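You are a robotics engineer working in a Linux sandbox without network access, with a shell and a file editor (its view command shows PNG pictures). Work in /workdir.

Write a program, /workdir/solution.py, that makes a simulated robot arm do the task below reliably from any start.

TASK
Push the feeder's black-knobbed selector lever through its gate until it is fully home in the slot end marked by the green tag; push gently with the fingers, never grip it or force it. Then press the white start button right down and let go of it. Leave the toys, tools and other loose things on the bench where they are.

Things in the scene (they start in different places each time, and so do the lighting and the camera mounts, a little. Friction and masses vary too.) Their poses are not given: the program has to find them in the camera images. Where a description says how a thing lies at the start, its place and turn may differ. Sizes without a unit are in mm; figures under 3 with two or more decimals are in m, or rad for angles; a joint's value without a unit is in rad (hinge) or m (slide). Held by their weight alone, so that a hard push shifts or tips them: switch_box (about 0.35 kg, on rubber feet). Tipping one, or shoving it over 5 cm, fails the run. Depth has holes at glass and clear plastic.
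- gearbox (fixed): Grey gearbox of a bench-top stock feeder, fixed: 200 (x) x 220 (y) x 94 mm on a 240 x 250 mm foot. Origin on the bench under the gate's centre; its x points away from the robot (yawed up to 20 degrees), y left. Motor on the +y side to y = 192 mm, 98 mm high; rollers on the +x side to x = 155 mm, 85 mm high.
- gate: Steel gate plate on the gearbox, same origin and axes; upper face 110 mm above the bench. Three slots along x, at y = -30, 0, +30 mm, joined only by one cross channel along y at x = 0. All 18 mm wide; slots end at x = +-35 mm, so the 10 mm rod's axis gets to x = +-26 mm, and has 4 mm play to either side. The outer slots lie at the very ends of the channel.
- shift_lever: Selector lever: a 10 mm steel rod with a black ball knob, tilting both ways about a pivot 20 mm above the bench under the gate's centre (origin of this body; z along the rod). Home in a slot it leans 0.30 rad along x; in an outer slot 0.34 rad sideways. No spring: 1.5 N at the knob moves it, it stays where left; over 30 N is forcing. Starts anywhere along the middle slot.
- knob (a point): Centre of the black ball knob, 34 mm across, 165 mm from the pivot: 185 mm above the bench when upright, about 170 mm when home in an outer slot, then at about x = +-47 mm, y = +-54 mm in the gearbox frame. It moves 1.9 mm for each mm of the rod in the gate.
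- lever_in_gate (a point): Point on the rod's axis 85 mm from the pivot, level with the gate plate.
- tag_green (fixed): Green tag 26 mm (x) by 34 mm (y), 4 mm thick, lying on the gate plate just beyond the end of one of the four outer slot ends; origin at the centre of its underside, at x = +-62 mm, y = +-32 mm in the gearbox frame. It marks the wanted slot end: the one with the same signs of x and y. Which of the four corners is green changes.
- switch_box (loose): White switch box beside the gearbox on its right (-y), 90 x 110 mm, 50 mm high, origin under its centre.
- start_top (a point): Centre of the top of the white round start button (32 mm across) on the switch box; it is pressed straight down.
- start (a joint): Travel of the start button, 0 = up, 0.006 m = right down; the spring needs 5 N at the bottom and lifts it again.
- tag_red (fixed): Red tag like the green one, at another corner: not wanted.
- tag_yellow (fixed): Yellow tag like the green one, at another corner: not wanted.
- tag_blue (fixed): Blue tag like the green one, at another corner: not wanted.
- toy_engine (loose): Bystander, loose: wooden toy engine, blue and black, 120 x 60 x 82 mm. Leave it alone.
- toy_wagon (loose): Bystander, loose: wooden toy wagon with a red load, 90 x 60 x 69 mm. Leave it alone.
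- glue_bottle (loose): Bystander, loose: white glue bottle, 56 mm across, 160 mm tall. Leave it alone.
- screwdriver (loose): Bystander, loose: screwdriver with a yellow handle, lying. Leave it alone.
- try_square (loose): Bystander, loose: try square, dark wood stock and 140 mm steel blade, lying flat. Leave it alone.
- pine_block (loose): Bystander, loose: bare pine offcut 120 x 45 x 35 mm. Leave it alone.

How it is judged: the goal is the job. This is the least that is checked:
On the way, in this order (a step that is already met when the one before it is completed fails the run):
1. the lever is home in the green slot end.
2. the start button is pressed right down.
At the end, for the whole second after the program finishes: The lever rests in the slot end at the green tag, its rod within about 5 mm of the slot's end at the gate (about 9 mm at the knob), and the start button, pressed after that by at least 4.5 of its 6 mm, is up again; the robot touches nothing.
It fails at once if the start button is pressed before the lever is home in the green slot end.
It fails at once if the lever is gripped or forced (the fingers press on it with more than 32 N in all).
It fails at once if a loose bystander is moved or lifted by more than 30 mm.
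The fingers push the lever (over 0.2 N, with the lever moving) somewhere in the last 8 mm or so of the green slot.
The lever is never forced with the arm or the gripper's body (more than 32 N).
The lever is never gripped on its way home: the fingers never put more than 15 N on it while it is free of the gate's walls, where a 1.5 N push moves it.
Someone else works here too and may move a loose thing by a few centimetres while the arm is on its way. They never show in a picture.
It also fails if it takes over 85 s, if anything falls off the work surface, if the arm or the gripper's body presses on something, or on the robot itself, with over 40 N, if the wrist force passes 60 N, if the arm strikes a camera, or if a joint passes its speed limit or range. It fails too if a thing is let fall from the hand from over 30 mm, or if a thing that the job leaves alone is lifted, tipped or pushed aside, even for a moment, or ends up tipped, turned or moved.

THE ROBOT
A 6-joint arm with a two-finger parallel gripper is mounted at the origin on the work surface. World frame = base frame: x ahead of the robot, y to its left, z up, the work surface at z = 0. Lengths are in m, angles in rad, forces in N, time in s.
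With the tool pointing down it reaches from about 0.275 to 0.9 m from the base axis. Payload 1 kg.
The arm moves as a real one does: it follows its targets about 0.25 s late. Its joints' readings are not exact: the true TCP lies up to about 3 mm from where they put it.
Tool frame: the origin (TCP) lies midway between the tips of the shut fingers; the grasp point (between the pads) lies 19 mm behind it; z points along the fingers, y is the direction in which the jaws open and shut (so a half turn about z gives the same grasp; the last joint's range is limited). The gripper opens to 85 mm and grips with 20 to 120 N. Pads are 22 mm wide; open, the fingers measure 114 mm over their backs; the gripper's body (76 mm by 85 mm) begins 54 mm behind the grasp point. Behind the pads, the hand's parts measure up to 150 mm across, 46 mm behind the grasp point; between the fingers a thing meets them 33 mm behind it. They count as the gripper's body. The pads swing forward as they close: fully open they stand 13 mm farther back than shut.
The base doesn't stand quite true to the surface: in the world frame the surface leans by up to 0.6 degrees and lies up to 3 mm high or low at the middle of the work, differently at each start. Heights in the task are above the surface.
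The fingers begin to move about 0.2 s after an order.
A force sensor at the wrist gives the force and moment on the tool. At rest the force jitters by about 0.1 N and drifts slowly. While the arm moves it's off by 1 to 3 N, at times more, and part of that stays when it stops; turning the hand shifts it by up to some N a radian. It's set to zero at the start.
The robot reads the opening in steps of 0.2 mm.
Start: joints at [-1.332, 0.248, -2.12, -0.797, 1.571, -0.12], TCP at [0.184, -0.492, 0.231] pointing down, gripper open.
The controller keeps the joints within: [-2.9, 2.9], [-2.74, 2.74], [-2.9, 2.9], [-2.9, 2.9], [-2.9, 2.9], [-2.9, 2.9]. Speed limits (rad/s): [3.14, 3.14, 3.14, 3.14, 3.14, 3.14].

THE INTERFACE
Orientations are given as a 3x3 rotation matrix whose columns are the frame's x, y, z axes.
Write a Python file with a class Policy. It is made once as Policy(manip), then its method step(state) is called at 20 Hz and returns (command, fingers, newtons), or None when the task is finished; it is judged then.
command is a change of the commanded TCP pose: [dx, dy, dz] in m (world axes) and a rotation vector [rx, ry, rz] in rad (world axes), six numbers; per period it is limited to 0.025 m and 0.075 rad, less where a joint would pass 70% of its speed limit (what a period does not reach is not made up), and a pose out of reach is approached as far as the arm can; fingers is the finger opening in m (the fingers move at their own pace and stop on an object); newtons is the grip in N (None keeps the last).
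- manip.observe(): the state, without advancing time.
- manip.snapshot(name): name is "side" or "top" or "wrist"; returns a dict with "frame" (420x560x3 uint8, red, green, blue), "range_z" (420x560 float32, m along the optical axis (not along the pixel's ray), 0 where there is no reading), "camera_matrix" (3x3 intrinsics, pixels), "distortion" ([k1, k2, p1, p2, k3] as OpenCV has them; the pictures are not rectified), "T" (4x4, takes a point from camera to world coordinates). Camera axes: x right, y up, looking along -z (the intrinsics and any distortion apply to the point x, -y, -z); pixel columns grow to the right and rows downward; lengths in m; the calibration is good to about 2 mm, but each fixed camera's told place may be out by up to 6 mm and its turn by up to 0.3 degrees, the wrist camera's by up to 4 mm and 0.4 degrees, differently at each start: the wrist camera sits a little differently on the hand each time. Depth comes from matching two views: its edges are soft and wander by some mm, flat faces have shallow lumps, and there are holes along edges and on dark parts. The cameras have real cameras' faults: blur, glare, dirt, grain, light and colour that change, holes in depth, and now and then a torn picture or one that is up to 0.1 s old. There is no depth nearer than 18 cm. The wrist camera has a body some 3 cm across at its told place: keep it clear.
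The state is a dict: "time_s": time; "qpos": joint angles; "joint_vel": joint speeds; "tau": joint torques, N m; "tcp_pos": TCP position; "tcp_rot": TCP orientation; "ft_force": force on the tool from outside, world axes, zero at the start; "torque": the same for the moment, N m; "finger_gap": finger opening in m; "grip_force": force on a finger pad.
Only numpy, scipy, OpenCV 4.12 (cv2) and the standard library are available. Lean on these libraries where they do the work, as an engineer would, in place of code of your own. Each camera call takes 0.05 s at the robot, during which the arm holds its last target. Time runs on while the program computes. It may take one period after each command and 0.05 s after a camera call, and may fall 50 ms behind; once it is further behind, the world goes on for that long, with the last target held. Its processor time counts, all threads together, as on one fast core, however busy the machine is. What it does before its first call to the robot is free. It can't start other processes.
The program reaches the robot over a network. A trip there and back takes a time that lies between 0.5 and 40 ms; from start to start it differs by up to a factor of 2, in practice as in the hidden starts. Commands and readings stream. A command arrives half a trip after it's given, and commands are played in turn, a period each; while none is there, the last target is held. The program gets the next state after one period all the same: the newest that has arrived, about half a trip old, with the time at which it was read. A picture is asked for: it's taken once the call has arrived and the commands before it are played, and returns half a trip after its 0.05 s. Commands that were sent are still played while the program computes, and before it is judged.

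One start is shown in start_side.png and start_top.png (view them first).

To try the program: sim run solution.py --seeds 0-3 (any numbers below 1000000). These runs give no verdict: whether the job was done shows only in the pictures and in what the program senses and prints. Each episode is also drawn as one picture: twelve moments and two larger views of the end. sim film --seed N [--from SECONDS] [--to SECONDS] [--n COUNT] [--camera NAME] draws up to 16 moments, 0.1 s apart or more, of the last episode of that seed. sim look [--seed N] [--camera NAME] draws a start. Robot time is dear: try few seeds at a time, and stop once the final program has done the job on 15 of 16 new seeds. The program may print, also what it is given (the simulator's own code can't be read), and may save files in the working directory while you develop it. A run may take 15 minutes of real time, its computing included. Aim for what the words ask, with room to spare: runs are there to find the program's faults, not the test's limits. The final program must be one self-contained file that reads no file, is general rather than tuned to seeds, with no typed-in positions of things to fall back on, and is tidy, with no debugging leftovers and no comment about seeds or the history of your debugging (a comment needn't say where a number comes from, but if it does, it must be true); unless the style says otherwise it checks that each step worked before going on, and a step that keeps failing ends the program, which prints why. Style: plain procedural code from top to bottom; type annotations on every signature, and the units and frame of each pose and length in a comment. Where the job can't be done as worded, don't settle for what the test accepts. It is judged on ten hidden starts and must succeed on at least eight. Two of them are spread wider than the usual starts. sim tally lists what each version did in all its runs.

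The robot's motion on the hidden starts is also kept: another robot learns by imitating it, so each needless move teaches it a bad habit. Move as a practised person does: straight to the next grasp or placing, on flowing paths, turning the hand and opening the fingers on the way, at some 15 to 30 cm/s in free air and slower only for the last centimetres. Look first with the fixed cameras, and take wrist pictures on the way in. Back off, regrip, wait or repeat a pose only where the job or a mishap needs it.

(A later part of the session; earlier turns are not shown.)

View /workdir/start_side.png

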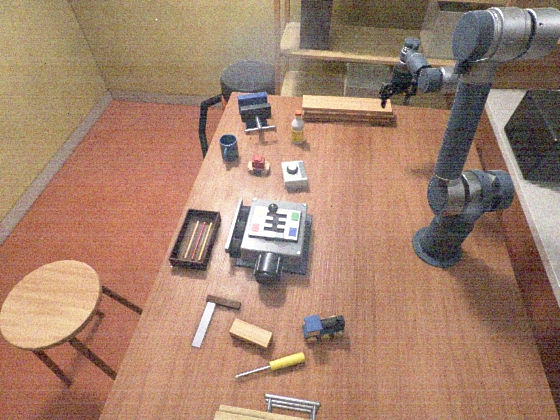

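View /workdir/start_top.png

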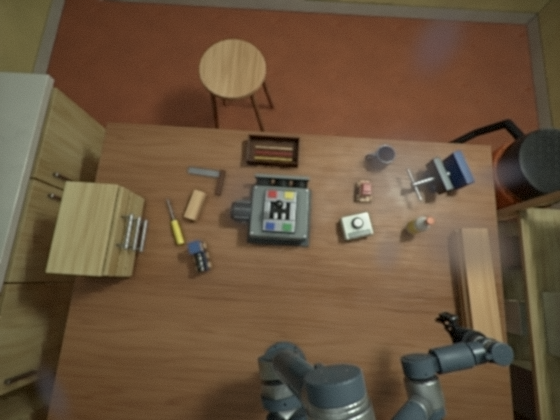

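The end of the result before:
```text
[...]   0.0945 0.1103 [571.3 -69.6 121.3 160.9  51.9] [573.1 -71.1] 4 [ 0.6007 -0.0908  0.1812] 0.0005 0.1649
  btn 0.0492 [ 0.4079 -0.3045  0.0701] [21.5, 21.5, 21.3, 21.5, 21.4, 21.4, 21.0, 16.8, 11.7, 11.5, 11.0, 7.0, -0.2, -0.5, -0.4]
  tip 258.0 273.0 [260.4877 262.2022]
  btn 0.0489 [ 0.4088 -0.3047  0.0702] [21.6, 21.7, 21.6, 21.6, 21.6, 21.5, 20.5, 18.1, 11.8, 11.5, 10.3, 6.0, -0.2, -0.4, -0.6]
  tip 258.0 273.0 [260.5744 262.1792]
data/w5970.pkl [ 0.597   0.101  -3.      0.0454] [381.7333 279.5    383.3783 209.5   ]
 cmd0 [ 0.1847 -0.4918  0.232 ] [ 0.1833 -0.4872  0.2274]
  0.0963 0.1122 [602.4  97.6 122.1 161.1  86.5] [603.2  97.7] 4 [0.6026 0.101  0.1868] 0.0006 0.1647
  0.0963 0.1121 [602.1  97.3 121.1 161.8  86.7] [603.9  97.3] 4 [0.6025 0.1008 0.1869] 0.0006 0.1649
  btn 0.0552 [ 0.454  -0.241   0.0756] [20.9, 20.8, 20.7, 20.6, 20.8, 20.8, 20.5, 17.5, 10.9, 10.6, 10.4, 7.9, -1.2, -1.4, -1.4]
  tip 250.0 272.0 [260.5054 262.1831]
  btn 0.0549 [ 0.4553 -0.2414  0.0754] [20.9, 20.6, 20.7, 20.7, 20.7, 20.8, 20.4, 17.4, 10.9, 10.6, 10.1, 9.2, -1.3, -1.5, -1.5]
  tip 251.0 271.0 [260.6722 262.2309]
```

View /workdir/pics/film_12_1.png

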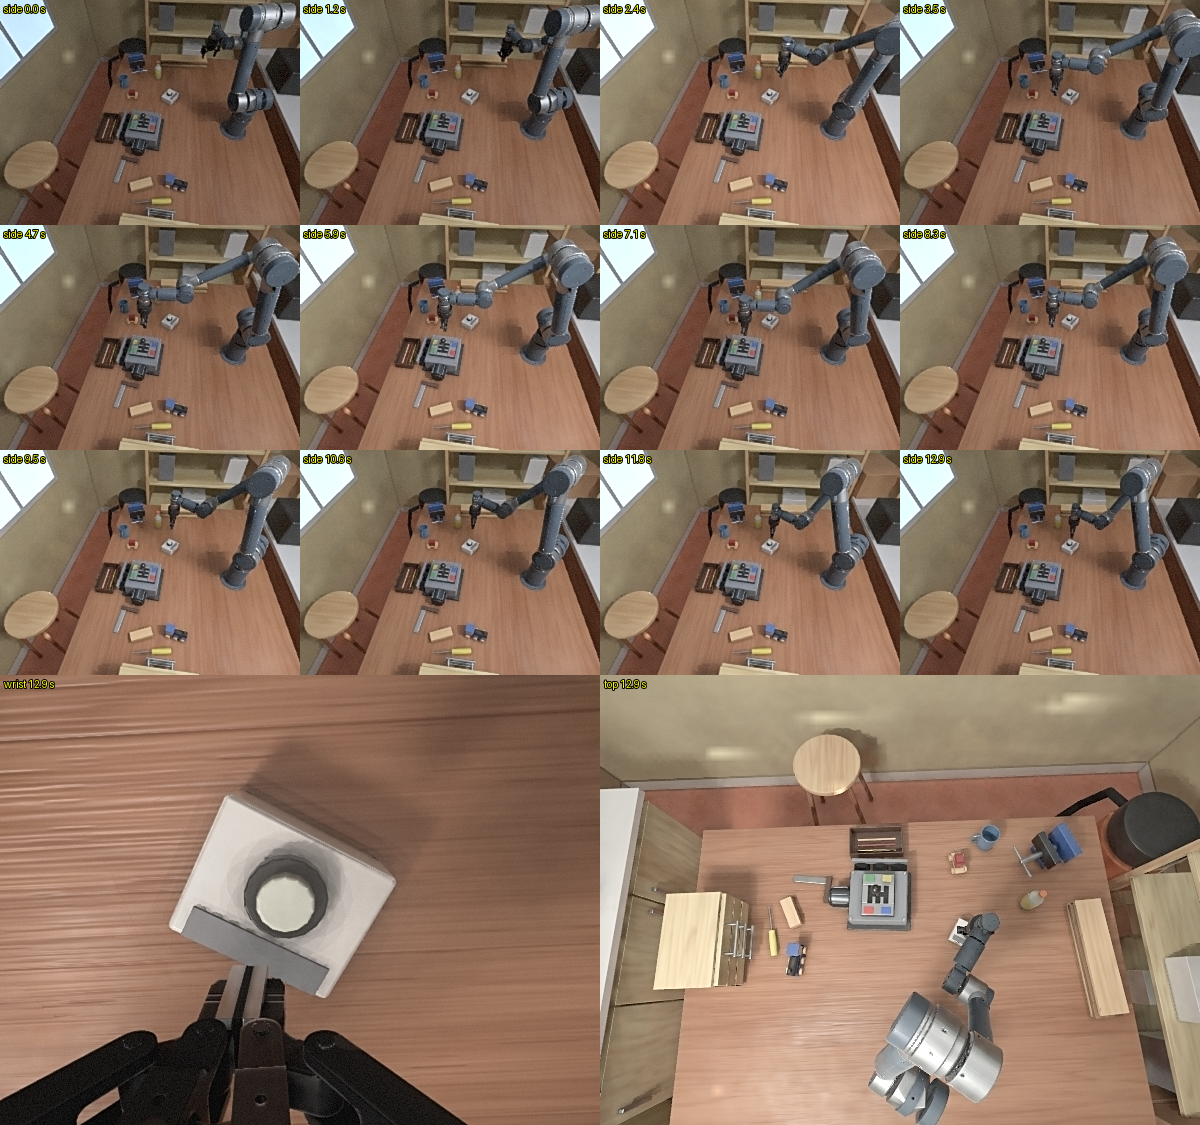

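```bash
cd /workdir; cat > solution.py <<'E'
"""Push the selector lever home into the green slot end, then press the start button.

The fingers stay shut. Their sides push the knob along the middle slot, across the
channel and along the green slot; their tips press the button. End stops are felt
with the wrist force sensor and each result is checked with the wrist camera.

Units: m, rad, N, s. Frames:
  world  the robot's base: x ahead, y left, z up
  gate   on the bench under the gate's centre: x along the slots, y along the channel
  tool   at the TCP: z along the fingers, y the way the jaws open
A pose is a 4x4 matrix that takes points (m) from its own frame to the world.
"""
from collections import deque
from dataclasses import dataclass, field
from typing import Any, Generator, NamedTuple, Optional

import cv2
import numpy as np
from scipy.interpolate import BSpline
from scipy.optimize import least_squares
from scipy.spatial.transform import Rotation

# Lever and gate: lengths in m, gate frame.
BODY_TOP = 0.094
PLATE_TOP = 0.110
PLATE_SIZE = np.array([0.160, 0.120])
TAG_CENTRE = np.array([0.062, 0.032])
PIVOT = np.array([0.0, 0.0, 0.020])
LEVER_LENGTH = 0.165  # pivot to the knob's centre
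KNOB_RADIUS = 0.017
KNOB_AT_CHANNEL_END = 0.058  # |y|
KNOB_AT_HOME = np.array([0.048, 0.055])  # |x|, |y|
KNOB_IN_CHANNEL = 0.004  # largest |x| from which the channel is taken
KNOB_IN_OUTER_SLOT = 0.047  # least |y|
HOME_TOLERANCE = 0.005  # along x, at the knob

# Outlines as (x from, x to, y from, y to, height): m, each in its thing's own frame.
GEARBOX_BLOCKS = [(-0.10, 0.10, -0.11, 0.11, BODY_TOP), (-0.04, 0.04, 0.11, 0.19, 0.085),
                  (0.10, 0.155, -0.10, 0.10, 0.070), (-0.08, 0.08, -0.06, 0.06, PLATE_TOP)]
SWITCH_BOX_BLOCKS = [(-0.045, 0.045, -0.055, 0.055, 0.050)]

# Button: lengths in m.
BUTTON_TOP = 0.072  # above the bench
BUTTON_RADIUS = 0.016
BUTTON_TRAVEL = 0.006

# Shut fingers: lengths in m, tool frame.
FINGER_HALF_SIZE = np.array([0.011, 0.0135])  # along x and y
TIP_BELOW_KNOB = 0.012  # along z, from the knob's centre
PUSH_GAP = 0.008  # air between fingers and knob where a push begins

# Motion.
PERIOD = 0.05  # s
ACCELERATION = 0.7  # m/s^2
TRAVEL_SPEED = 0.27  # m/s
NEAR_SPEED = 0.15  # m/s
PUSH_SPEED = 0.05  # m/s
CREEP_SPEED = 0.009  # m/s
CREEP_RANGE = 0.007  # m before an expected stop at which creeping begins
STOP_TOLERANCE = 0.009  # m by which a felt stop may differ from the expected one
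LEVER_STOP_FORCE = 4.5  # N
BUTTON_STOP_FORCE = 8.0  # N
LOOK_POINT = np.array([-0.020, -0.025, 0.290])  # TCP with the gate in view: m, gate frame
ATTEMPTS = 3

Block = tuple[float, float, float, float, float]
Command = tuple[np.ndarray, float, float]
Motion = Generator[Command, None, Any]


class StepFailed(Exception):
    """A step could not be done; the message says why."""


class GateView(NamedTuple):
    """What one wrist picture tells about the gate."""
    pose: np.ndarray  # gate frame to world, m
    knob: np.ndarray  # the knob's centre: m, gate frame
    green: np.ndarray  # signs of the green tag's x and y, gate frame


@dataclass
class Arm:
    """The newest readings and the commanded pose."""
    manip: Any
    state: dict = field(default_factory=dict)
    forces: deque = field(default_factory=lambda: deque(maxlen=10))  # N, world axes
    position: np.ndarray = field(default_factory=lambda: np.zeros(3))  # TCP: m, world
    rotation: np.ndarray = field(default_factory=lambda: np.eye(3))  # tool to world
    velocity: np.ndarray = field(default_factory=lambda: np.zeros(3))  # m/s, world


# ---------------------------------------------------------------- geometry

def make_pose(origin: np.ndarray, yaw: float) -> np.ndarray:
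    """Upright pose at origin (m, world), turned by yaw (rad) about z."""
    pose = np.eye(4)
    pose[:3, :3] = Rotation.from_euler("z", yaw).as_matrix()
    pose[:3, 3] = origin
    return pose


def yaw_of(pose: np.ndarray) -> float:
    """Heading of a pose's x axis (rad, world)."""
    return float(np.arctan2(pose[1, 0], pose[0, 0]))


def to_world(pose: np.ndarray, points: np.ndarray) -> np.ndarray:
    """Points (m) from the pose's frame to the world."""
    return points @ pose[:3, :3].T + pose[:3, 3]


def to_local(pose: np.ndarray, points: np.ndarray) -> np.ndarray:
    """Points (m) from the world to the pose's frame."""
    return (points - pose[:3, 3]) @ pose[:3, :3]


def above(point: np.ndarray, height: float) -> np.ndarray:
    """The point (m, world or gate frame) raised by height (m)."""
    return point + np.array([0.0, 0.0, height])


def knob_at(xy: np.ndarray) -> np.ndarray:
    """The knob's centre when the lever leans to xy (both m, gate frame)."""
    return PIVOT + np.append(xy, np.sqrt(LEVER_LENGTH ** 2 - xy @ xy))


# ---------------------------------------------------------------- fixed cameras

def point_cloud(shot: dict, stride: int) -> tuple[np.ndarray, np.ndarray]:
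    """Points (m, world) and colours (RGB) of every stride-th pixel that has depth."""
    rows, columns = np.array(np.nonzero(shot["range_z"][::stride, ::stride] > 0)) * stride
    if len(rows) == 0:
        return np.empty((0, 3)), np.empty((0, 3))
    pixels = np.column_stack([columns, rows]).astype(np.float32)[:, None]
    flat = cv2.undistortPoints(pixels, shot["camera_matrix"], np.asarray(shot["distortion"]))[:, 0]
    rays = np.column_stack([flat[:, 0], -flat[:, 1], -np.ones(len(flat))])
    points = to_world(shot["T"], rays * shot["range_z"][rows, columns, None])
    return points, shot["frame"][rows, columns].astype(float)


def fit_bench(points: np.ndarray) -> Optional[np.ndarray]:
    """(a, b, c) of the bench's plane z = a x + b y + c, from points (all m, world)."""
    in_reach = (points[:, 0] > 0.15) & (np.hypot(points[:, 0], points[:, 1]) < 0.9)
    flat = points[in_reach & (np.abs(points[:, 2]) < 0.025)][::7]
    if len(flat) < 200:
        return None
    for tolerance in (0.012, 0.007, 0.007):  # m
        terms = np.column_stack([flat[:, :2], np.ones(len(flat))])
        plane = np.linalg.lstsq(terms, flat[:, 2], rcond=None)[0]
        flat = flat[np.abs(terms @ plane - flat[:, 2]) < tolerance]
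    return plane


def match_outline(points: np.ndarray, bench: np.ndarray, blocks: list[Block],
                  half_window: float, yaws: np.ndarray) -> Optional[np.ndarray]:
    """Pose (m, world) at which the blocks best fit the heights of the points (m, world).

    The fit is judged within half_window (m) of the origin, at each of yaws (rad, world).
    """
    cell = 0.006  # m
    edges = [np.arange(0.1, 1.05, cell), np.arange(-0.75, 0.75, cell)]  # m, world x and y
    heights = np.clip(points[:, 2] - points[:, :2] @ bench[:2] - bench[2], 0.0, 0.12)  # m
    counts = np.histogram2d(points[:, 0], points[:, 1], edges)[0]
    sums = np.histogram2d(points[:, 0], points[:, 1], edges, weights=heights)[0]
    height_map = cv2.medianBlur(np.float32(sums / np.maximum(counts, 1)), 3)

    half = int(half_window / cell)
    grid_x, grid_y = np.mgrid[-half:half + 1, -half:half + 1] * cell
    best_pose, best_misfit = None, 0.35
    for yaw in yaws:
        x = np.cos(yaw) * grid_x + np.sin(yaw) * grid_y
        y = np.cos(yaw) * grid_y - np.sin(yaw) * grid_x
        template = np.zeros(x.shape, np.float32)
        for x_from, x_to, y_from, y_to, height in blocks:
            template[(x > x_from) & (x < x_to) & (y > y_from) & (y < y_to)] = height
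        misfits = cv2.matchTemplate(height_map, template, cv2.TM_SQDIFF) / np.sum(template ** 2)
        misfit, _, (column, row), _ = cv2.minMaxLoc(misfits)
        if misfit < best_misfit:
            xy = np.array([edges[0][row + half], edges[1][column + half]]) + cell / 2
            best_pose = make_pose(np.append(xy, xy @ bench[:2] + bench[2]), yaw)
            best_misfit = misfit
    return best_pose


def survey(arm: Arm) -> tuple[np.ndarray, np.ndarray, np.ndarray]:
    """Rough gate pose, rough button top, and points on tall things (all m, world)."""
    for camera in ("top", "top", "side", "top", "side"):
        points, _ = point_cloud(arm.manip.snapshot(camera), 1)
        bench = fit_bench(points)
        if bench is None:
            continue
        gate = match_outline(points, bench, GEARBOX_BLOCKS, 0.16, np.radians(np.arange(-60, 61, 3)))
        if gate is None:
            continue
        x, y, z = to_local(gate, points).T  # m, gate frame
        on_right = (y < -0.11) & (np.hypot(x, y) < 0.65) & (z < 0.25)
        box = match_outline(points[on_right], bench, SWITCH_BOX_BLOCKS, 0.08,
                            np.radians(np.arange(-90, 90, 15)))
        if box is not None:
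            return gate, above(box[:3, 3], BUTTON_TOP), points[on_right & (z > 0.11)]
    raise StepFailed("the fixed cameras do not show the gearbox and the switch box")


# ---------------------------------------------------------------- wrist camera

def patches(points: np.ndarray) -> list[np.ndarray]:
    """Points (m, any upright frame) split into the patches they form seen from above."""
    if len(points) == 0:
        return []
    cells = ((points[:, :2] - points[:, :2].min(axis=0)) / 0.003).astype(int)
    occupied = np.zeros(cells.max(axis=0) + 1, np.uint8)
    occupied[cells[:, 0], cells[:, 1]] = 1
    labels = cv2.connectedComponents(occupied)[1][cells[:, 0], cells[:, 1]]
    return [points[labels == label] for label in np.flatnonzero(np.bincount(labels) >= 40)]


def find_knob(points: np.ndarray) -> Optional[np.ndarray]:
    """The knob's centre, from a ball fitted to the points (both m, gate frame)."""
    off_sphere = np.abs(np.linalg.norm(points - PIVOT, axis=1) - LEVER_LENGTH)  # m
    found = patches(points[(off_sphere < 0.035) & (points[:, 2] > 0.155)])
    if not found:
        return None
    cap = max(found, key=len)
    fit = least_squares(ball_misfit, above(cap.mean(axis=0), -0.010), args=(cap,),
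                        loss="soft_l1", f_scale=0.001, max_nfev=15)
    on_lever = abs(np.linalg.norm(fit.x - PIVOT) - LEVER_LENGTH) < 0.008
    return fit.x if on_lever and np.median(np.abs(fit.fun)) < 0.0012 else None


def ball_misfit(centre: np.ndarray, points: np.ndarray) -> np.ndarray:
    """Distances (m) of the points from the skin of a knob at centre (m, gate frame)."""
    return np.linalg.norm(points - centre, axis=1) - KNOB_RADIUS


def find_green(points: np.ndarray, colours: np.ndarray) -> Optional[np.ndarray]:
    """Signs of x and y of the one clearly green tag, from points in m, gate frame."""
    on_plate = (np.abs(points[:, 2] - PLATE_TOP) < 0.008) & np.all(
        np.abs(points[:, :2]) < PLATE_SIZE / 2, axis=1)
    points, colours = points[on_plate], colours[on_plate] + 1.0
    steel = np.median(colours, axis=0)
    corners = np.array([[1, 1], [1, -1], [-1, 1], [-1, -1]])
    greenness = np.zeros(len(corners))
    for index, corner in enumerate(corners):
        on_tag = np.all(np.abs(points[:, :2] - corner * TAG_CENTRE) < (0.010, 0.014), axis=1)
        if on_tag.sum() >= 15:
            red, green, blue = np.median(colours[on_tag], axis=0) / steel
            greenness[index] = 1.0 - max(red, blue) / green
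    second, best = np.sort(greenness)[-2:]
    return corners[np.argmax(greenness)] if best > max(second, 0.0) + 0.08 else None


def find_gate(shot: dict, rough: np.ndarray) -> Optional[GateView]:
    """The gate from its plate's outline, looked for near the rough pose (m, world)."""
    points, colours = point_cloud(shot, 2)
    local = to_local(rough, points)  # m, rough gate frame
    near = np.all(np.abs(local[:, :2]) < 0.105, axis=1)
    points, colours, local = points[near], colours[near], local[near]
    level = local[np.all(np.abs(local[:, :2]) < PLATE_SIZE / 2, axis=1), 2]
    if len(level) < 500:
        return None
    top = np.median(level)  # m, rough gate frame
    found = patches(local[(local[:, 2] > top - 0.004) & (local[:, 2] < top + 0.008)])
    if not found:
        return None
    centre, size, degrees = cv2.minAreaRect(np.float32(max(found, key=len)[:, :2]))
    if np.max(np.abs(np.sort(size)[::-1] - PLATE_SIZE)) > 0.005:
        return None
    turn = np.radians((degrees + 45) % 90 - 45)
    pose = rough @ make_pose(np.append(centre, top - PLATE_TOP), turn)
    local = to_local(pose, points)  # m, gate frame
    knob, green = find_knob(local), find_green(local, colours)
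    return None if knob is None or green is None else GateView(pose, knob, green)


def views_agree(first: GateView, second: GateView) -> bool:
    """Whether two views match to 2 mm, which a stale or torn picture would not."""
    return bool(np.linalg.norm(first.pose[:3, 3] - second.pose[:3, 3]) < 0.002
                and np.linalg.norm(first.knob - second.knob) < 0.002
                and np.array_equal(first.green, second.green))


def find_button(shot: dict, rough: np.ndarray) -> Optional[np.ndarray]:
    """Centre of the button's top, a flat pale disc near the rough one (both m, world)."""
    points, _ = point_cloud(shot, 2)
    offsets = points - rough  # m, world axes
    near = (np.linalg.norm(offsets[:, :2], axis=1) < 0.12) & (offsets[:, 2] > -0.014)
    discs = []
    for patch in patches(points[near]):
        face = patch[patch[:, 2] > np.percentile(patch[:, 2], 95) - 0.004]
        centre, radius = cv2.minEnclosingCircle(np.float32(face[:, :2] * 1000))  # mm, world
        area = cv2.contourArea(cv2.convexHull(np.float32(face[:, :2] * 1000)))  # mm^2
        top = np.append(np.array(centre) / 1000, np.median(face[:, 2]))  # m, world
        if (abs(radius / 1000 - BUTTON_RADIUS) < 0.003 and area > 0.72 * np.pi * radius ** 2
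                and abs(top[2] - rough[2]) < 0.012):
            discs.append(top)
    if not discs:
        return None
    return discs[np.argmin(np.linalg.norm(np.array(discs) - rough, axis=1))]


# ---------------------------------------------------------------- motion

def command(arm: Arm, shift: np.ndarray, turn: np.ndarray) -> Command:
    """One period's order, fingers shut: shift (m) and rotation vector (rad), world axes."""
    arm.position = arm.position + shift
    arm.rotation = Rotation.from_rotvec(turn).as_matrix() @ arm.rotation
    arm.velocity = shift / PERIOD
    return np.concatenate([shift, turn]), 0.0, 20.0


def hold(arm: Arm, periods: int) -> Motion:
    """Keep the commanded pose."""
    for _ in range(periods):
        yield command(arm, np.zeros(3), np.zeros(3))


def travel(arm: Arm, guides: list[np.ndarray], speed: float, end_speed: float,
           yaw: Optional[float] = None) -> Motion:
    """Sweep on from the present motion, past the guide points (m, world) to the last one.

    Speeds are in m/s. With a yaw (rad, world), the hand turns on the way to point
    straight down with its x axis at that heading.
    """
    pace = float(np.linalg.norm(arm.velocity))  # m/s
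    lead = min(0.2 * pace, 0.5 * np.linalg.norm(guides[0] - arm.position))  # m
    run_on = [arm.position + arm.velocity / pace * lead] if lead > 0.002 else []
    controls = np.array([arm.position, *run_on, *guides])  # m, world
    degree = min(2, len(controls) - 1)
    knots = np.pad(np.linspace(0, 1, len(controls) - degree + 1), degree, mode="edge")
    path = BSpline(knots, controls, degree)(np.linspace(0, 1, 120))  # m, world

    steps = np.maximum(np.linalg.norm(np.diff(path, axis=0), axis=1), 1e-9)  # m
    along = np.append(0.0, np.cumsum(steps))  # m
    headings = np.diff(path, axis=0) / steps[:, None]
    curvature = np.linalg.norm(np.diff(headings, axis=0), axis=1) / steps[1:]  # 1/m
    bend_limit = np.clip(np.sqrt(ACCELERATION / (curvature + 1e-6)), 0.02, speed)  # m/s
    limit = np.concatenate([[speed], bend_limit, [end_speed]])  # m/s
    braking = np.minimum.accumulate((limit ** 2 + 2 * ACCELERATION * along)[::-1])[::-1]
    limit = np.sqrt(np.maximum(braking - 2 * ACCELERATION * along, CREEP_SPEED ** 2))

    turn = np.zeros(3)  # rad, world axes
    if yaw is not None:
        down = Rotation.from_euler("xz", [np.pi, yaw])
        turn = (down * Rotation.from_matrix(arm.rotation).inv()).as_rotvec()
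    gone, turned = 0.0, 0.0  # m along the path; share of the turn
    while gone < along[-1]:
        allowed = np.interp(gone + pace * PERIOD / 2, along, limit)
        pace = float(np.clip(allowed, pace - 2 * ACCELERATION * PERIOD, pace + ACCELERATION * PERIOD))
        gone = min(gone + pace * PERIOD, along[-1])
        share = 0.5 - 0.5 * np.cos(np.pi * min(1.0, gone / (0.85 * along[-1])))
        point = np.array([np.interp(gone, along, axis) for axis in path.T])  # m, world
        yield command(arm, point - arm.position, turn * (share - turned))
        turned = share
    arm.velocity = headings[-1] * min(pace, end_speed)


def stroke(arm: Arm, guides: list[np.ndarray], direction: np.ndarray) -> Motion:
    """Go by the guides (m, world), creeping along direction (world) through the last one."""
    yield from travel(arm, [*guides[:-1], guides[-1] - direction * CREEP_RANGE],
                      PUSH_SPEED, CREEP_SPEED)
    while (arm.position - guides[-1]) @ direction < 1.5 * STOP_TOLERANCE:
        yield command(arm, direction * CREEP_SPEED * PERIOD, np.zeros(3))


def until_resisted(arm: Arm, motion: Motion, direction: np.ndarray, force: float) -> Motion:
    """Play the motion until force (N) opposes direction (world), then ease off at once.

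    Returns where the TCP was stopped (m, world), or None if the motion ran its course.
    """
    free_air = np.median(arm.forces, axis=0)  # N, world axes
    for order in motion:
        yield order
        if (free_air - arm.forces[-1]) @ direction > force:
            stop = np.array(arm.state["tcp_pos"])
            ahead = (arm.position - stop) @ direction  # m
            yield command(arm, -direction * min(ahead + 0.001, 0.02), np.zeros(3))
            arm.velocity = np.zeros(3)
            return stop
    return None


# ---------------------------------------------------------------- the lever

def approach_gate(arm: Arm, rough: np.ndarray) -> Motion:
    """Fly over the rough gate pose (m, world) until two pictures agree; returns the view."""
    target = to_world(rough, LOOK_POINT)  # m, world
    crest = np.append((arm.position[:2] + target[:2]) / 2, target[2])  # m, world
    views: list[GateView] = []
    next_picture = 0.0  # s
    for motion in (travel(arm, [crest, target], TRAVEL_SPEED, 0.0, yaw_of(rough)), hold(arm, 30)):
        for order in motion:
            yield order
            in_sight = np.linalg.norm(arm.state["tcp_pos"] - target) < 0.15
            if in_sight and arm.state["time_s"] >= next_picture:
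                next_picture = arm.state["time_s"] + 0.22
                view = find_gate(arm.manip.snapshot("wrist"), rough)
                if view is None:
                    continue
                if any(views_agree(view, earlier) for earlier in views):
                    return view
                views.append(view)
    raise StepFailed("the wrist camera does not show the gate, the knob and the green tag")


def is_home(knob: np.ndarray, green: np.ndarray) -> bool:
    """Whether the knob (m, gate frame) is at the end of the green slot."""
    x, y = knob[:2] * green
    return bool(x > KNOB_AT_HOME[0] - HOME_TOLERANCE and y > KNOB_IN_OUTER_SLOT)


def plan_pushes(view: GateView) -> list[tuple[np.ndarray, np.ndarray, bool]]:
    """The pushes still needed: direction, knob's goal (m, gate frame), whether at a stop."""
    x, y = view.knob[:2]
    sign_x, sign_y = view.green
    pushes = []
    if y * sign_y < KNOB_IN_OUTER_SLOT:
        if abs(x) > KNOB_IN_CHANNEL:
            pushes.append((np.array([-np.sign(x), 0.0, 0.0]), knob_at(np.array([0.0, y])), False))
            x = 0.0
        channel_end = knob_at(np.array([x, sign_y * KNOB_AT_CHANNEL_END]))
        pushes.append((np.array([0.0, sign_y, 0.0]), channel_end, True))
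    pushes.append((np.array([sign_x, 0.0, 0.0]), knob_at(view.green * KNOB_AT_HOME), True))
    return pushes


def behind(knob: np.ndarray, direction: np.ndarray, gap: float) -> np.ndarray:
    """TCP that leaves gap (m) to a knob to be pushed along direction (m, gate frame)."""
    reach = KNOB_RADIUS + FINGER_HALF_SIZE @ np.abs(direction[:2]) + gap  # m
    return above(knob - direction * reach, -TIP_BELOW_KNOB)


def push_lever(arm: Arm, view: GateView) -> Motion:
    """Make the planned pushes and rise clear; returns whether each ended where it should."""
    gate, knob = view.pose, view.knob
    previous = None
    as_planned = True
    for direction, goal, at_stop in plan_pushes(view):
        # Come down behind the knob, or swing round it from the last push (m, gate frame).
        run_up = behind(knob, direction, PUSH_GAP + 0.008)
        if previous is None:
            guides = [above(run_up, 0.085), above(run_up, 0.030), run_up]
        else:
            backed_off = behind(knob, previous, PUSH_GAP + 0.004)
            guides = [backed_off, backed_off + (run_up - knob) * np.abs(direction), run_up]
        guides.append(behind(knob, direction, PUSH_GAP))
        yield from travel(arm, [to_world(gate, guide) for guide in guides],
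                          NEAR_SPEED, PUSH_SPEED, yaw_of(gate))

        # Follow the knob's arc (m, world).
        arc = [to_world(gate, behind(point, direction, 0.0))
               for point in (knob_at((knob[:2] + goal[:2]) / 2), goal)]
        if (goal - knob) @ direction < 3 * CREEP_RANGE:
            arc = arc[-1:]
        heading = gate[:3, :3] @ direction
        motion = stroke(arm, arc, heading) if at_stop else push_to_channel(arm, arc, heading)
        stop = yield from until_resisted(arm, motion, heading, LEVER_STOP_FORCE)
        if at_stop:
            as_planned = stop is not None and abs((stop - arc[-1]) @ heading) < STOP_TOLERANCE
        else:
            as_planned = stop is None
        knob, previous = goal, direction
        if not as_planned:
            break
    clear = arm.position - heading * PUSH_GAP  # m, world
    yield from travel(arm, [clear, above(clear, 0.035)], NEAR_SPEED, NEAR_SPEED)
    return as_planned


def push_to_channel(arm: Arm, guides: list[np.ndarray], direction: np.ndarray) -> Motion:
    """Go by the guides (m, world) and let the arm catch up along direction (world)."""
    yield from travel(arm, guides, PUSH_SPEED, 0.0)
    for order in hold(arm, 10):
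        if (guides[-1] - arm.state["tcp_pos"]) @ direction < 0.004:
            break
        yield order


def leave_gate(arm: Arm, view: GateView, button: np.ndarray) -> Motion:
    """Set off for the button (m, world); returns whether the lever is seen to be home."""
    crest = to_world(view.pose, above(knob_at(view.green * KNOB_AT_HOME), 0.085))  # m, world
    onward = (button - crest) * (1.0, 1.0, 0.0)
    onward /= np.linalg.norm(onward)
    guides = [np.append(arm.position[:2], crest[2]), crest + 0.09 * onward]  # m, world
    next_picture = 0.0  # s
    for motion in (travel(arm, guides, NEAR_SPEED, 0.0), hold(arm, 16)):
        for order in motion:
            yield order
            in_sight = arm.state["tcp_pos"][2] > crest[2] - 0.025
            if in_sight and arm.state["time_s"] >= next_picture:
                next_picture = arm.state["time_s"] + 0.22
                points, _ = point_cloud(arm.manip.snapshot("wrist"), 2)
                knob = find_knob(to_local(view.pose, points))
                if knob is not None and is_home(knob, view.green):
                    return True
    return False


def shift_lever(arm: Arm, gate: np.ndarray, button: np.ndarray) -> Motion:
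    """Bring the lever home, given the rough gate pose and button top (m, world)."""
    view = yield from approach_gate(arm, gate)
    for _ in range(ATTEMPTS):
        if (yield from push_lever(arm, view)) and (yield from leave_gate(arm, view, button)):
            return
        view = yield from approach_gate(arm, view.pose)
        if is_home(view.knob, view.green):
            return
    raise StepFailed("the lever does not go home in the green slot")


# ---------------------------------------------------------------- the button

def clear_yaw(button: np.ndarray, tall: np.ndarray, yaw: float) -> float:
    """The yaw (rad, world) nearest the given one that keeps the knuckles off tall points.

    The button's top and the tall points are in m, world.
    """
    offsets = tall[:, :2] - button[:2]  # m, world axes
    turns = np.radians([0, 20, -20, 40, -40, 60, -60, 80, -80])
    room = []  # m from the line through the knuckles
    for turn in turns:
        jaw_axis = np.array([-np.sin(yaw + turn), np.cos(yaw + turn)])
        nearest = np.outer(np.clip(offsets @ jaw_axis, -0.05, 0.05), jaw_axis)
        room.append(np.linalg.norm(offsets - nearest, axis=1).min(initial=0.08))
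    return float(yaw + turns[np.argmax(room)])


def approach_button(arm: Arm, button: np.ndarray, tall: np.ndarray) -> Motion:
    """Come down over the button, following it if it has moved; returns its top.

    The button's top, given roughly, and the tall points are in m, world.
    """
    sightings = 0
    next_picture = 0.0  # s
    deadline = arm.state["time_s"] + 8.0  # s
    replan = True
    while arm.state["time_s"] < deadline:
        if replan:
            guides = [above(button, 0.025)]  # m, world
            drop = arm.position[2] - guides[0][2]  # m
            far = np.linalg.norm(arm.position[:2] - button[:2]) > drop
            guides = [above(guides[0], drop * share) for share in (0.9 if far else 0.6, 0.3, 0.0)]
            motion = travel(arm, guides, TRAVEL_SPEED if far else NEAR_SPEED, PUSH_SPEED,
                            clear_yaw(button, tall, yaw_of(arm.rotation)))
            replan = False
        order = next(motion, None)
        if order is None and sightings >= 2:
            return button
        yield command(arm, np.zeros(3), np.zeros(3)) if order is None else order
        in_sight = np.linalg.norm(arm.state["tcp_pos"][:2] - button[:2]) < 0.13
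        if in_sight and arm.state["time_s"] >= next_picture:
            next_picture = arm.state["time_s"] + 0.3
            seen = find_button(arm.manip.snapshot("wrist"), button)
            if seen is not None:
                replan = np.linalg.norm(seen - button) > 0.004
                sightings = 1 if replan else sightings + 1
                button = seen
    raise StepFailed("the wrist camera does not show the start button")


def press_button(arm: Arm, button: np.ndarray, tall: np.ndarray) -> Motion:
    """Press the button to its stop and let go; its rough top and tall points: m, world."""
    down = np.array([0.0, 0.0, -1.0])
    for _ in range(ATTEMPTS):
        button = yield from approach_button(arm, button, tall)
        bottom = above(button, -BUTTON_TRAVEL)  # m, world
        stop = yield from until_resisted(arm, stroke(arm, [bottom], down), down, BUTTON_STOP_FORCE)
        yield from travel(arm, [above(button, 0.060)], NEAR_SPEED, 0.0)
        for _ in range(ATTEMPTS):
            yield from hold(arm, 7)
            seen = find_button(arm.manip.snapshot("wrist"), button)
            if seen is not None:
                break
        else:
            raise StepFailed("the start button cannot be seen after pressing it")
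        pressed = (stop is not None and abs(stop[2] - bottom[2]) < BUTTON_TRAVEL
                   and np.linalg.norm(stop[:2] - seen[:2]) < BUTTON_RADIUS)
        if pressed and seen[2] > button[2] - BUTTON_TRAVEL / 2:
            return
        button = seen
    raise StepFailed("the start button does not go right down and come up again")


# ---------------------------------------------------------------- the job

def run_job(arm: Arm) -> Motion:
    """Look, shift the lever, press the button."""
    try:
        # The fingers shut and the arm settles on its target while the scene is surveyed.
        settled = arm.state["time_s"] + 0.55  # s
        yield from hold(arm, 1)
        gate, button, tall = survey(arm)  # m, world
        while arm.state["time_s"] < settled:
            yield from hold(arm, 1)
        arm.position = np.array(arm.state["tcp_pos"])
        arm.rotation = np.array(arm.state["tcp_rot"])
        yield from shift_lever(arm, gate, button)
        yield from press_button(arm, button, tall)
    except StepFailed as failure:
        print(f"Stopped: {failure}.")


class Policy:
    """Hands the job's commands to the robot, one each period."""

    def __init__(self, manip: Any) -> None:
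        self.arm = Arm(manip)
        self.job = run_job(self.arm)

    def step(self, state: dict) -> Optional[Command]:
        self.arm.state = state
        self.arm.forces.append(np.array(state["ft_force"]))
        return next(self.job, None)
E
cat > hooks.py <<'E'

import pickle as _pk, time as _t
np.set_printoptions(precision=1,suppress=True)
_D=dict(log=[],shots=[]); _A=[]
def _p(*a): print("%.2f"%_A[0].state["time_s"],*a)
def _wrap(name,show):
    f=globals()[name]
    def g(*a):
        r=f(*a); _p(name,None if r is None else show(r)); return r
    globals()[name]=g
_wrap("find_gate",lambda v:f"{v.pose[:3,3]*1e3} {np.degrees(yaw_of(v.pose)):.1f} {v.green}")
_wrap("find_knob",lambda v:v*1e3)
_wrap("find_button",lambda v:v*1e3)
_wrap("survey",lambda v:(_D.update(survey=v),f"{v[0][:3,3]*1e3} {np.degrees(yaw_of(v[0])):.0f} {v[1]*1e3}")[1])
_pc=point_cloud
def point_cloud(s,k): _D["shots"].append((s,_A[0].state)); return _pc(s,k)
_st=stroke; _G=[0]
def stroke(arm,g,*a): _G[0]=g[-1]; return _st(arm,g,*a)
_ur=until_resisted
def until_resisted(arm,m,d,*a):
    i=len(_D["log"]); r=yield from _ur(arm,m,d,*a); _D.setdefault("push",[]).append((i,len(_D["log"]),d,_G[0],r))
    _p("push",d,None if r is None else "stop past goal %.1f"%((r-_G[0])@d*1e3)); return r
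_P=Policy
class Policy(_P):
    def step(s,st):
        _A[:]=[s.arm]; r=_P.step(s,st); _D["log"].append((s.arm.position.copy(),st))
        if r is None:
            n="r%d_%d"%tuple(_D["survey"][0][:2,3]*1e3) if "survey" in _D else "rfail"; print(n); _pk.dump(_D,open(f"/workdir/data/{n}.pkl","wb"))
        return r
E
cat solution.py hooks.py > dev.py; sim run dev.py --seeds 0-1
```

```text
seed 0: ran (21.02 s, 0.07 s of it while the program computed)
  peaks (forces smoothed over 0.04 s; joint_speed as a share of its limit): {'wrist_N': 11.44, 'joint_speed': 0.21}
  printed:
    0.04 survey [505.   39.    8.4] -6 [ 517.  -291.    78.1]
    2.67 find_knob [ 10.8   2.6 184.2]
    2.67 find_gate None
    2.94 find_knob [ 10.2   2.  184.2]
    2.94 find_gate None
    3.17 find_knob [ 11.4   1.7 184.2]
    3.17 find_gate [500.7  40.2   6.3] -6.3 [-1  1]
    3.43 find_knob [ 11.6   2.2 184.2]
    3.43 find_gate [500.4  40.    6.2] -6.2 [-1  1]
    5.50 push [-1.   0.1  0. ] None
    9.40 push [0.1 1.  0. ] stop past goal 0.1
    12.50 push [-1.   0.1  0. ] stop past goal -1.2
    13.35 find_knob [-48.6  53.5 166.3]
    14.67 find_button [ 517.8 -293.1   75.8]
    14.98 find_button [ 518.3 -293.4   76.2]
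    15.30 find_button [ 518.2 -294.    76.2]
    15.62 find_button [ 518.6 -294.    76.1]
    18.59 push [ 0.  0. -1.] stop past goal 1.5
    19.64 find_button [ 519.  -294.8   76.3]
    r505_39
seed 1: ran (19.16 s, 0.07 s of it while the program computed)
  peaks (forces smoothed over 0.04 s; joint_speed as a share of its limit): {'wrist_N': 14.19, 'joint_speed': 0.2}
  printed:
    0.04 survey [601.  105.   -4.3] -3 [ 445.  -231.    67.4]
    3.08 find_gate None
    3.34 find_knob [ -0.2   3.1 184.5]
    3.34 find_gate [602.6  97.6   2.6] -4.0 [1 1]
    3.61 find_knob [ -0.7   2.7 184.5]
    3.61 find_gate [603.2  97.7   2.6] -3.5 [1 1]
    7.28 push [0.1 1.  0. ] stop past goal -3.4
    10.62 push [ 1.  -0.1  0. ] stop past goal 3.9
    11.47 find_knob [ 49.2  55.  166.7]
    12.89 find_button [ 453.2 -240.1   75.5]
    13.21 find_button [ 454.  -240.9   75.6]
    13.53 find_button [ 453.6 -240.7   75.7]
    13.84 find_button [ 453.7 -241.2   75.6]
    14.16 find_button [ 453.4 -241.1   75.6]
    16.73 push [ 0.  0. -1.] stop past goal 1.1
    17.78 find_button [ 454.  -241.3   75.6]
    r601_105
seed 0 drawn, picture: /workdir/pics/film_14_0.png
seed 1 drawn, picture: /workdir/pics/film_14_1.png
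2 run
```

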